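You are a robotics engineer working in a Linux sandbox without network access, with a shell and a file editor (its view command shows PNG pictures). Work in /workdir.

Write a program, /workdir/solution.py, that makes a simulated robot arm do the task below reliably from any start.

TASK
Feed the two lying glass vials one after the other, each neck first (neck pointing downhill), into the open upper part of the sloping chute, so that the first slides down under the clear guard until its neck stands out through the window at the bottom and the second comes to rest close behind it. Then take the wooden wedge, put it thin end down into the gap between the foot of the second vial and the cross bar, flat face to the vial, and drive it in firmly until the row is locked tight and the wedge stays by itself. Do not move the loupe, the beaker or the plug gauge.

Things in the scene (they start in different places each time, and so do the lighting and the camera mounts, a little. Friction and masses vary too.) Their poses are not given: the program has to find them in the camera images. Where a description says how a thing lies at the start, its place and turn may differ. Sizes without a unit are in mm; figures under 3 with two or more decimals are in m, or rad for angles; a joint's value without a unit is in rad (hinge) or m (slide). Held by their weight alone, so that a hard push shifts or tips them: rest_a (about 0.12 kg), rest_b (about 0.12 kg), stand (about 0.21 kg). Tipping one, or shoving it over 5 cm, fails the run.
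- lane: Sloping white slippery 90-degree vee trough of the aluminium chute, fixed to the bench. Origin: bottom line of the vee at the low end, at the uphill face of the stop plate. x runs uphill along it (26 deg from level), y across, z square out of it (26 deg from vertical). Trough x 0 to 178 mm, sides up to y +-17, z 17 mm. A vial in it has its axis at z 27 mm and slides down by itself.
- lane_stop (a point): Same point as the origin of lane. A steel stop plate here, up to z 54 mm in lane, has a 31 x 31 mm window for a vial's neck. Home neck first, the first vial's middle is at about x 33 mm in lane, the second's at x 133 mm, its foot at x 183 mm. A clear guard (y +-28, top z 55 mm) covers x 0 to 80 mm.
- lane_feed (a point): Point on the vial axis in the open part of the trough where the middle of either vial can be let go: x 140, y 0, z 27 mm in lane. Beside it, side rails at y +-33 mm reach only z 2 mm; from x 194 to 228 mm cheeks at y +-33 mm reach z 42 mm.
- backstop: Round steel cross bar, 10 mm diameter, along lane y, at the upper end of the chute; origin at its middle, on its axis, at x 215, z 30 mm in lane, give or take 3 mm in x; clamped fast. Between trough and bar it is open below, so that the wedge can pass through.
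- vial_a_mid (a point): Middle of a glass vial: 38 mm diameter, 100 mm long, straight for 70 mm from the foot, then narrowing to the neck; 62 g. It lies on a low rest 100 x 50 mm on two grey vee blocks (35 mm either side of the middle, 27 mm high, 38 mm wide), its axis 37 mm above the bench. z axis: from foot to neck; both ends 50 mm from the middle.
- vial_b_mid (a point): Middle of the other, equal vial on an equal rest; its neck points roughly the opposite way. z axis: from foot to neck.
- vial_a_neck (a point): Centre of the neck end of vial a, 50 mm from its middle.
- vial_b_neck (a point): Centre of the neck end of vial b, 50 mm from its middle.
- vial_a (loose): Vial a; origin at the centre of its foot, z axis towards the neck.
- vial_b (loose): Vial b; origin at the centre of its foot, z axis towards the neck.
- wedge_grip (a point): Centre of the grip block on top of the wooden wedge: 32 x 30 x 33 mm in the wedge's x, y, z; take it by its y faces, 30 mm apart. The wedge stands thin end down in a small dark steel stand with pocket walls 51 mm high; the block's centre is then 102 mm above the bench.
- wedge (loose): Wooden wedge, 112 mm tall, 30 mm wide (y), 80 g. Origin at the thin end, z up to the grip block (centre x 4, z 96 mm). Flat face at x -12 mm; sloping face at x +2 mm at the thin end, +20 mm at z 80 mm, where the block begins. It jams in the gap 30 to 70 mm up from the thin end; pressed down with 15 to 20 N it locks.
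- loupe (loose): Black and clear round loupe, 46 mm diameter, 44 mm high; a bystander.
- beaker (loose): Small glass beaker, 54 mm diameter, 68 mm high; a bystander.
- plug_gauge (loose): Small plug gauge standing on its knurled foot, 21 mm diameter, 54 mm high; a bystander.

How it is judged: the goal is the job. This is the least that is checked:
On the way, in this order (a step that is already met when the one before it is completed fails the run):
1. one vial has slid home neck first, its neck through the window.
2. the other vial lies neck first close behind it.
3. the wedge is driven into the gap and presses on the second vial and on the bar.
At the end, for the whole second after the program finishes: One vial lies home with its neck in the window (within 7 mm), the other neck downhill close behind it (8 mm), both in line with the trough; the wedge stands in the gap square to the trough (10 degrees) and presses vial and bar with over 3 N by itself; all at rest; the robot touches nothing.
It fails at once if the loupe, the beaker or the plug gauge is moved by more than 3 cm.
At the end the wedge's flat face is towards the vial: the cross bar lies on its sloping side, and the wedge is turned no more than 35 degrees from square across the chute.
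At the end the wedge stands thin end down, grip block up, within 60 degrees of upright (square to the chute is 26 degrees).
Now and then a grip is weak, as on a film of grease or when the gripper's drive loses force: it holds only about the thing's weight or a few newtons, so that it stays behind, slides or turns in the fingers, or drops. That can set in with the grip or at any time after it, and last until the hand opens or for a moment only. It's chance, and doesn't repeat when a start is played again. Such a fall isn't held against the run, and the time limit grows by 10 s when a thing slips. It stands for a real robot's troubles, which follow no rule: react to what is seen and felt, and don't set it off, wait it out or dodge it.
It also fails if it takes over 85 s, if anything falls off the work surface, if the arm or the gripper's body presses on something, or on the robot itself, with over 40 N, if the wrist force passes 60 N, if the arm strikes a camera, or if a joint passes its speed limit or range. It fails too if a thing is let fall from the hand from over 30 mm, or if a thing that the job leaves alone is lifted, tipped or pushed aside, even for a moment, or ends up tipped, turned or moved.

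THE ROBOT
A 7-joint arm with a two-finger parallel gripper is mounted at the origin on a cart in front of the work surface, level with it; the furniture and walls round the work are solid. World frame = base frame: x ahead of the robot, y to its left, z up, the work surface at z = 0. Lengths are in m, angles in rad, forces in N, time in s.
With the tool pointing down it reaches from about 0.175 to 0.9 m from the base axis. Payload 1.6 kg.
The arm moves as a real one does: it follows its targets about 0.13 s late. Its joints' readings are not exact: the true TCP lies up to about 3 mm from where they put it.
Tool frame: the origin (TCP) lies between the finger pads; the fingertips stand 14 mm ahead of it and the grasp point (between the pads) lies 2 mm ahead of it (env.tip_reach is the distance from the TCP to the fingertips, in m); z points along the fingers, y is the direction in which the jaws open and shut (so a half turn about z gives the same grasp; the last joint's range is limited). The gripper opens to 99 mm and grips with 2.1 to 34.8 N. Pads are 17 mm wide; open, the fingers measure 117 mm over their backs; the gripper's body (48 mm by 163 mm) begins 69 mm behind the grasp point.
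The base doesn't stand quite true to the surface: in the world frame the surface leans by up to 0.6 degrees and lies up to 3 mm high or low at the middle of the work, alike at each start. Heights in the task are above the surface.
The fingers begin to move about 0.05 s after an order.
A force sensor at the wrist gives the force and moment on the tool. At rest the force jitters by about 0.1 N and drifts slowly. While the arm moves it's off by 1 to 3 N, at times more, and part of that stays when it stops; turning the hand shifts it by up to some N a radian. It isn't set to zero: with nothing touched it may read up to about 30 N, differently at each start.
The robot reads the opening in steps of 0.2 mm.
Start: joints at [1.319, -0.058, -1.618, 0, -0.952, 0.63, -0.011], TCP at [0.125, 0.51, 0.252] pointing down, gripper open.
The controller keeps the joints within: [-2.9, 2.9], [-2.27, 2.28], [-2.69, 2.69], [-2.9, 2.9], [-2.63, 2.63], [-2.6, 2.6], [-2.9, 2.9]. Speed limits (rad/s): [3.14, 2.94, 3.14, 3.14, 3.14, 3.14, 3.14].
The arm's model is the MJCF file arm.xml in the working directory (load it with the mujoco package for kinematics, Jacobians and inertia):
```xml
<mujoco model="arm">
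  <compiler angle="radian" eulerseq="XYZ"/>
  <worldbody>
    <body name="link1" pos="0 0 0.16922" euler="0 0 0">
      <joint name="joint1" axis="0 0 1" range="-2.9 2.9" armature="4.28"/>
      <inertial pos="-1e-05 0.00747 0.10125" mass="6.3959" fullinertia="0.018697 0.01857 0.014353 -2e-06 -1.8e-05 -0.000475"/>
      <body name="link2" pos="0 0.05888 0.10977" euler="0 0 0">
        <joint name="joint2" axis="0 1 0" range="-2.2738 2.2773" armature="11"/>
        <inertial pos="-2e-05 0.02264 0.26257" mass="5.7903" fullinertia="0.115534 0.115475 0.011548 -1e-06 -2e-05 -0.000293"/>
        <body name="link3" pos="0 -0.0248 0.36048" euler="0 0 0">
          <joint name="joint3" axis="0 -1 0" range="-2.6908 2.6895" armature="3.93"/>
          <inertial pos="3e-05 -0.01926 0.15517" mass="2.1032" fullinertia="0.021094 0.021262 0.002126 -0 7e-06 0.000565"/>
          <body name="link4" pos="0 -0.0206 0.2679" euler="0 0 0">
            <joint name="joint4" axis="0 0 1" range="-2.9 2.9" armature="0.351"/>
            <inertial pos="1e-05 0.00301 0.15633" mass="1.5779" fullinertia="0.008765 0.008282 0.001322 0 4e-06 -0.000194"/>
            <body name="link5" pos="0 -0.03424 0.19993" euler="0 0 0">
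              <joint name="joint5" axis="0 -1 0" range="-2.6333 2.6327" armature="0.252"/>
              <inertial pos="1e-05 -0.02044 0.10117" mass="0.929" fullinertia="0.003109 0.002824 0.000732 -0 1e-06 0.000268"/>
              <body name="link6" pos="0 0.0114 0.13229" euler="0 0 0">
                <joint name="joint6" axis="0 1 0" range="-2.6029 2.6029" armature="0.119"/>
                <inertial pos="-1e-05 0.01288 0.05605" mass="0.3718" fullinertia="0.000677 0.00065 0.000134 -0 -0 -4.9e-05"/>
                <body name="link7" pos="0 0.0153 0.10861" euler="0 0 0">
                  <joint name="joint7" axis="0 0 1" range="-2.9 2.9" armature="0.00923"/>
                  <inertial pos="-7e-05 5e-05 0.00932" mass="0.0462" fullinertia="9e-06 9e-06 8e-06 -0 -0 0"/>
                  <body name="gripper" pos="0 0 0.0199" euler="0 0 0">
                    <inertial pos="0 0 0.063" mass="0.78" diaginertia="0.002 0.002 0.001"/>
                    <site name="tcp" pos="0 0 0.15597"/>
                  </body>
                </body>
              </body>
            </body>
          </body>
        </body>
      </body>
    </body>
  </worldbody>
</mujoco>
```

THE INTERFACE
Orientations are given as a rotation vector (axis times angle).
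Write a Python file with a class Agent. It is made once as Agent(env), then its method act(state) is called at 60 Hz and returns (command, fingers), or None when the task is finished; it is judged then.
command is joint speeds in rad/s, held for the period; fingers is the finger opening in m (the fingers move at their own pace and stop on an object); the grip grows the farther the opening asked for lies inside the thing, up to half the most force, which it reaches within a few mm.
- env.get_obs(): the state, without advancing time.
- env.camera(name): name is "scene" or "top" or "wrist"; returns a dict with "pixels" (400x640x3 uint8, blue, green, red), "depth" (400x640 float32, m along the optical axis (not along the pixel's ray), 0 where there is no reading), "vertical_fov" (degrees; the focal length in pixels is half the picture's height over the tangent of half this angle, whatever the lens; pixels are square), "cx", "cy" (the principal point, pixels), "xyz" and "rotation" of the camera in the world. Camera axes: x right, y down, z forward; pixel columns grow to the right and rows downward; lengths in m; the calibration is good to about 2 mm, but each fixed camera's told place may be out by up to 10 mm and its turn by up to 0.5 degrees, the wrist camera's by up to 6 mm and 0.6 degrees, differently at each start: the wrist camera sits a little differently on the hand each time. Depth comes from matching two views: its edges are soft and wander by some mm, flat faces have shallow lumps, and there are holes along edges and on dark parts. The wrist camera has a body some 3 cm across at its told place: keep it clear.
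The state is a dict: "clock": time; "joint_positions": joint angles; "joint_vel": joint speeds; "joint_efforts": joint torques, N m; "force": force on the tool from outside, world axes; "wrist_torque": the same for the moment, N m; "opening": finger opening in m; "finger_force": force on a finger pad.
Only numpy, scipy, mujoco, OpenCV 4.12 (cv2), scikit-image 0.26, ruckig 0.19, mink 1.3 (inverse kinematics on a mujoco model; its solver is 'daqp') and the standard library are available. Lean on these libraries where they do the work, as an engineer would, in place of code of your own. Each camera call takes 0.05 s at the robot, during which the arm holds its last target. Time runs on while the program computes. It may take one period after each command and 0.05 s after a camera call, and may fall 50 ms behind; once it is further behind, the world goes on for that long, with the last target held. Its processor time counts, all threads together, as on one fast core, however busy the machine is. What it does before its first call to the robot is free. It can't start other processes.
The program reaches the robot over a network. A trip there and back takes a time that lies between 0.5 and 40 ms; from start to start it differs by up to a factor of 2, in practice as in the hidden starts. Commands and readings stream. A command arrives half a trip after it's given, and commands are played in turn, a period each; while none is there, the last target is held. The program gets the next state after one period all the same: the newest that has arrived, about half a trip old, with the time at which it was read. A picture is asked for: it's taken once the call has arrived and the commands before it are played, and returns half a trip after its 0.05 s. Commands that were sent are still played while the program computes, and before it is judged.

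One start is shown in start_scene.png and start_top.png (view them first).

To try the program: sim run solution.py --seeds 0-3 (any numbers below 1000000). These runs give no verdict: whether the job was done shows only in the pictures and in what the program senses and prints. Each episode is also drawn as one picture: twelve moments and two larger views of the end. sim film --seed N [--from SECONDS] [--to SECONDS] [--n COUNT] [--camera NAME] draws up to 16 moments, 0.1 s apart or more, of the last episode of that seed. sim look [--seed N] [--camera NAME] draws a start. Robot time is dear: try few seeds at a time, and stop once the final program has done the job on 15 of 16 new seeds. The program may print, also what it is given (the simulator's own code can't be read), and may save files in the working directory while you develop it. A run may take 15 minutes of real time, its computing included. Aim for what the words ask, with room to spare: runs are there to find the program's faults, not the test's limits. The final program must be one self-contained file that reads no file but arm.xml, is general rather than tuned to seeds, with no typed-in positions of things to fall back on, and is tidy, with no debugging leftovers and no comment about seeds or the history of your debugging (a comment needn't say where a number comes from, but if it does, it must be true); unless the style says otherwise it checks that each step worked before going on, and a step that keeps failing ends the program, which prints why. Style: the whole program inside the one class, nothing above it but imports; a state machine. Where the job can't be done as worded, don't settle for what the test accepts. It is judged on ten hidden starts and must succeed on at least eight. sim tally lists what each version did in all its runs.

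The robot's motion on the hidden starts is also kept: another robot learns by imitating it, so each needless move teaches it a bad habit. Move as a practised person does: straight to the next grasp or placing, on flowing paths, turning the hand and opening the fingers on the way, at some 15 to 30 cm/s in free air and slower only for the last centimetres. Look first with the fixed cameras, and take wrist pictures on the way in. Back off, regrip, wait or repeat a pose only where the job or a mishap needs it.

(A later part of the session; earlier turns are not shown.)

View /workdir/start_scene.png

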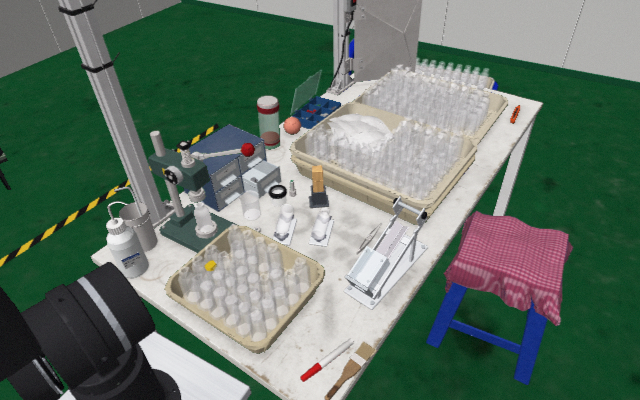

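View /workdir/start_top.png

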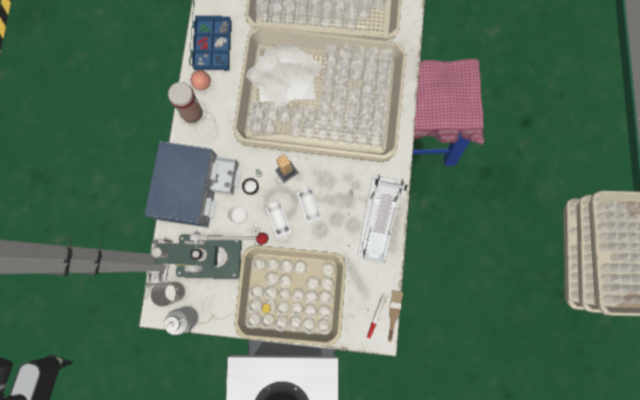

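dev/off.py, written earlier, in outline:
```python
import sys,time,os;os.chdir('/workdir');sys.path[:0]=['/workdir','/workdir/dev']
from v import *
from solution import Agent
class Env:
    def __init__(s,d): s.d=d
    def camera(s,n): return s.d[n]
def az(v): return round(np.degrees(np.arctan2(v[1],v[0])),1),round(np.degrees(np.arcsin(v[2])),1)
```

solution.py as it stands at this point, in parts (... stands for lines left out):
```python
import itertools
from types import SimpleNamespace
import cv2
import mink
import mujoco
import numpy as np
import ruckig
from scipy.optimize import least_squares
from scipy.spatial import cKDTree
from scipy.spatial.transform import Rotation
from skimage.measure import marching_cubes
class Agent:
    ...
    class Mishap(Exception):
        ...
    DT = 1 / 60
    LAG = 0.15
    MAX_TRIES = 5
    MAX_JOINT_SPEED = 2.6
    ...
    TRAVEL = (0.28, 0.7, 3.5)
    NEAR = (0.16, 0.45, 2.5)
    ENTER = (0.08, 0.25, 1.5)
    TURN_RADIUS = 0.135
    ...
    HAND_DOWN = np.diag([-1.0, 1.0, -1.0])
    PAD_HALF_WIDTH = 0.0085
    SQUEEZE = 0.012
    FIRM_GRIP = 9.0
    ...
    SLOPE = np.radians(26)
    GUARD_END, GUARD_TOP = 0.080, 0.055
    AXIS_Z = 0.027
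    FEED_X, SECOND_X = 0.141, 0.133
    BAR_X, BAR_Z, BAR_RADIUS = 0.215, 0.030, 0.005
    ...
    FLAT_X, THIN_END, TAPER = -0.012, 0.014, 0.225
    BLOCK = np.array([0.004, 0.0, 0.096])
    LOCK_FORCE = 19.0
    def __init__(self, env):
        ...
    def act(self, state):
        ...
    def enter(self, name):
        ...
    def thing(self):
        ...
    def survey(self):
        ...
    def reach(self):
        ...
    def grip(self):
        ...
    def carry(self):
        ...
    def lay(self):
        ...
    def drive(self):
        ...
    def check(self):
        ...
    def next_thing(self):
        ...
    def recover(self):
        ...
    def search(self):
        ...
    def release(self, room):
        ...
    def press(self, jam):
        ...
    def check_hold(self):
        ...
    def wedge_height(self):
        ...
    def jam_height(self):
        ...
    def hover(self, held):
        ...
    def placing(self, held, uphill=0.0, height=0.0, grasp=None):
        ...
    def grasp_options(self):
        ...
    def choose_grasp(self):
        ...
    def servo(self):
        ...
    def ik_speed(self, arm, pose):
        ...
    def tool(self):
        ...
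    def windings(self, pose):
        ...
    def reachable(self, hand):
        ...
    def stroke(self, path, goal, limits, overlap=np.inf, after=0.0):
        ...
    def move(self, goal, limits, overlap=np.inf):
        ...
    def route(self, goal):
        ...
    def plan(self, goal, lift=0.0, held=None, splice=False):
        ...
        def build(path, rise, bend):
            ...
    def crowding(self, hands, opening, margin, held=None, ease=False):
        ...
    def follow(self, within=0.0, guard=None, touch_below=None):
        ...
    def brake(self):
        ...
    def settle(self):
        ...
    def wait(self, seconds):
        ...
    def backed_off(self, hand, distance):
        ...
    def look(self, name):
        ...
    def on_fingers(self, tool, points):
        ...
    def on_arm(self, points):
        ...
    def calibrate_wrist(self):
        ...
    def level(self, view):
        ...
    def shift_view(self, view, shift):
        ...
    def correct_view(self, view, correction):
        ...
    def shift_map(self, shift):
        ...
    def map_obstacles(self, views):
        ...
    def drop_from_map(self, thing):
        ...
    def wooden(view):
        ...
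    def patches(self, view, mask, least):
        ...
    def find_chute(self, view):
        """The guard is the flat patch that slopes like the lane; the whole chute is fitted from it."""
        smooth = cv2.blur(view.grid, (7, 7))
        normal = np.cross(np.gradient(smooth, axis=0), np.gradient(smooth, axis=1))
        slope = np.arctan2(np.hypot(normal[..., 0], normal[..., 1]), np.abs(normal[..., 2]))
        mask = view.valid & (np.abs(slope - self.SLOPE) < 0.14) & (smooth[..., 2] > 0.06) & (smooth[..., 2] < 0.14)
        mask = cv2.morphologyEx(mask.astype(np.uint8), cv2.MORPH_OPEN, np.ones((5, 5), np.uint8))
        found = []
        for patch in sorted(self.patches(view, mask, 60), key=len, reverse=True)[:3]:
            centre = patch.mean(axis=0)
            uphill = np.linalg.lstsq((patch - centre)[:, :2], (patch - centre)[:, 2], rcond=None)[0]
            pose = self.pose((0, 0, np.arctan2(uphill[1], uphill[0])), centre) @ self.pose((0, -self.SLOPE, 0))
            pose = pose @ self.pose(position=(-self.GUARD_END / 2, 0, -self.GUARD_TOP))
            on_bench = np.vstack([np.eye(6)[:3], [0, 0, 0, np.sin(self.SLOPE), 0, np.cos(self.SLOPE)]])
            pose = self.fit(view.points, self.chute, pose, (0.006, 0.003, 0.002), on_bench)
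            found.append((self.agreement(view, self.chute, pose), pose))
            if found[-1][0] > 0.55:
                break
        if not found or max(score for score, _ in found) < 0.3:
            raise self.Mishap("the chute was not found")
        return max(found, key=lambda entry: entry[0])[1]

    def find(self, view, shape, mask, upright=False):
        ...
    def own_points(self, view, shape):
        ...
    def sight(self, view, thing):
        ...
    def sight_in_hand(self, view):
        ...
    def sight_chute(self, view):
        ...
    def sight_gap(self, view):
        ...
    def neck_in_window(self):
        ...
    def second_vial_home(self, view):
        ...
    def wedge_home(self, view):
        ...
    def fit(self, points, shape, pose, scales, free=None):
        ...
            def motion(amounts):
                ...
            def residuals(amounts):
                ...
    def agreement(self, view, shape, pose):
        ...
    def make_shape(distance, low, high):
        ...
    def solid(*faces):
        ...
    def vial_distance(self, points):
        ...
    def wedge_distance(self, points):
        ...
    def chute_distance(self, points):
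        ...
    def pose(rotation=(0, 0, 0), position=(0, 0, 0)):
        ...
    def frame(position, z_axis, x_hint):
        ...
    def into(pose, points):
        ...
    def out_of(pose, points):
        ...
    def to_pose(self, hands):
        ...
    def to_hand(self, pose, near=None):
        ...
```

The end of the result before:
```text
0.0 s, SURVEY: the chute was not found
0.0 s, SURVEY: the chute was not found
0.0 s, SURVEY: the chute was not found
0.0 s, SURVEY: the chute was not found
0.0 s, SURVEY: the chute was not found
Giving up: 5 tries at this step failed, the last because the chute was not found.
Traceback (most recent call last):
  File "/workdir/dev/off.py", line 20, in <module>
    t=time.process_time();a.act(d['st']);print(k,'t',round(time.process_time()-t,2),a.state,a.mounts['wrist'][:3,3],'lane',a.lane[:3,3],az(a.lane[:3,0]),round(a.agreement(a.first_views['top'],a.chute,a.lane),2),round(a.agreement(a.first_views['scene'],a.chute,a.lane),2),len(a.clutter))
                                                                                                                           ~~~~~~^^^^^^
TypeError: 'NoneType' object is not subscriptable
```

```bash
cd /workdir; cat > dev/t.py <<'E'
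from off import *
d=load(0);a=Agent(Env(d));a.obs=d['st']
for s in (a.vial,a.wedge,a.chute): print(np.median(s.distance(s.surface+.001*s.normals)))
v=a.level(a.look('top'));print(a.mounts['top'])
o=a.agreement
def ag(v,s,p):
    r=o(v,s,p);print(r,p[:3,3],az(p[:3,0]));return r
a.agreement=ag
cv2.imwrite('pics/a.png',cv2.resize(v.pixels*v.valid[...,None],None,fx=2,fy=2))
a.find_chute(v)
E
python dev/t.py
```

```text
0.0009976578367538215
0.0009999999998137367
0.0009999969957396344
[[ 0.9999  0.     -0.0109  0.0001]
 [ 0.      1.      0.0014 -0.    ]
 [ 0.0109 -0.0014  0.9999 -0.011 ]
 [ 0.      0.      0.      1.    ]]
0.2202486678507993 [ 0.4173 -0.2733  0.0273] (np.float64(-16.5), np.float64(26.0))
Traceback (most recent call last):
  File "/workdir/dev/t.py", line 10, in <module>
    a.find_chute(v)
    ~~~~~~~~~~~~^^^
  File "/workdir/solution.py", line 664, in find_chute
    raise self.Mishap("the chute was not found")
solution.Agent.Mishap: the chute was not found
```

```bash
cd /workdir; wc -l solution.py; sed -i 's/found\[-1\]\[0\] > 0.55/found[-1][0] > 0.18/; s/for score, _ in found) < 0.3/for score, _ in found) < 0.05/' solution.py; python dev/off.py | sed 's/np.float64//g'
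```

```text
913 solution.py
0.0 s, SURVEY: the two vials and the wedge were not all found
0.0 s, SURVEY: the two vials and the wedge were not all found
0.0 s, SURVEY: the two vials and the wedge were not all found
0.0 s, SURVEY: the two vials and the wedge were not all found
0.0 s, SURVEY: the two vials and the wedge were not all found
Giving up: 5 tries at this step failed, the last because the two vials and the wedge were not all found.
Traceback (most recent call last):
  File "/workdir/dev/off.py", line 20, in <module>
    t=time.process_time();a.act(d['st']);print(k,'t',round(time.process_time()-t,2),a.state,a.mounts['wrist'][:3,3],'lane',a.lane[:3,3],az(a.lane[:3,0]),round(a.agreement(a.first_views['top'],a.chute,a.lane),2),round(a.agreement(a.first_views['scene'],a.chute,a.lane),2),len(a.clutter))
                                                                                                                                                                                                                                                                               ~~~^^^^^^^^^^^
TypeError: object of type 'NoneType' has no len()
```

```bash
cd /workdir; cat > dev/t.py <<'E'
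from off import *
ims=[]
for k in range(8):
  d=load(k);a=Agent(Env(d));a.obs=d['st']
  v=a.level(a.look('top'));s=a.level(a.look('scene'))
  h=v.grid[...,2];m1=v.valid&(h>.036)&(h<.066);m2=s.valid&a.wooden(s)&(s.grid[...,2]>.055)
  def ov(v,m):
    p=v.pixels.copy();p[~v.valid]=0;p[m]=(255,0,0);return p
  ims.append(cv2.resize(np.hstack([ov(v,m1)[120:300,200:440],ov(s,m2)[140:320,210:450]]),None,fx=2,fy=2,interpolation=0))
  if k<2:
    o=a.agreement
    def ag(v,s,p):
      r=o(v,s,p);print(round(r,2),p[:3,3],az(p[:3,2]),az(p[:3,0]));return r
    a.agreement=ag
    print(len(a.find(v,a.vial,m1)),len(a.find(s,a.wedge,m2,True)))
cv2.imwrite('pics/a.png',np.hstack([np.vstack(ims[:4]),np.vstack(ims[4:])]))
E
python dev/t.py| sed 's/np.float64//g'
```

View /workdir/pics/a.png

```text
0.54 [ 0.9294 -0.0633  0.036 ] ((100.3), (12.5)) ((-76.1), (77.5))
0.53 [ 0.931  -0.0726  0.0345] ((-88.0), (-16.3)) ((-80.1), (73.6))
-1.48 [0.6696 0.1725 0.0376] ((148.1), (14.8)) ((-31.6), (75.2))
-1.35 [0.6837 0.168  0.038 ] ((-11.1), (-4.5)) ((-29.9), (85.2))
0.7 [ 0.5663 -0.109   0.0351] ((-172.8), (-3.1)) ((-172.6), (86.9))
0.53 [ 0.5671 -0.1079  0.0352] ((8.4), (14.6)) ((-172.2), (75.4))
0.52 [ 0.5497 -0.0086  0.0367] ((160.7), (12.0)) ((-18.7), (78.0))
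0.7 [ 0.5583 -0.0124  0.0354] ((-18.0), (-3.3)) ((-18.9), (86.7))
2 0
0.57 [ 0.9164 -0.0469  0.0331] ((115.1), (4.1)) ((-64.7), (85.9))
0.61 [ 0.9156 -0.0468  0.0326] ((-58.0), (7.3)) ((117.0), (82.6))
-0.65 [0.8638 0.2891 0.0541] ((117.4), (-8.6)) ((125.2), (81.4))
-0.36 [0.8562 0.3124 0.053 ] ((-80.0), (-7.9)) ((-60.3), (81.7))
-1.43 [0.6481 0.1925 0.0385] ((143.0), (19.2)) ((-36.1), (70.8))
-1.74 [0.6497 0.1927 0.0485] ((-26.9), (-11.9)) ((-33.3), (78.0))
0.5 [ 0.5476 -0.0805  0.035 ] ((-169.7), (12.6)) ((11.9), (77.4))
0.68 [ 0.555  -0.0783  0.0336] ((11.7), (-3.3)) ((12.7), (86.7))
0.53 [0.5426 0.0169 0.0347] ((-165.7), (-3.8)) ((-168.1), (86.2))
0.34 [0.5556 0.0209 0.0362] ((18.0), (5.9)) ((-167.5), (84.1))
0.55 [0.6779 0.005  0.0054] ((-8.2), (83.8)) ((-9.1), (-6.2))
0.51 [0.6803 0.0018 0.0052] ((-9.4), (83.7)) ((80.0), (-0.1))
0.51 [0.6804 0.0017 0.0051] ((-9.3), (83.8)) ((80.4), (-0.0))
0.48 [0.6734 0.0058 0.006 ] ((-9.4), (75.9)) ((168.8), (14.1))
0.5 [0.674  0.005  0.0058] ((-7.0), (76.4)) ((170.4), (13.6))
0.47 [ 0.6793 -0.0013  0.0047] ((35.0), (80.7)) ((-100.3), (6.6))
0.48 [ 0.6793 -0.0011  0.0048] ((34.1), (80.7)) ((-98.7), (6.3))
0.56 [0.6774 0.0053 0.0054] ((-9.7), (83.4)) ((-10.2), (-6.6))
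2 1
```

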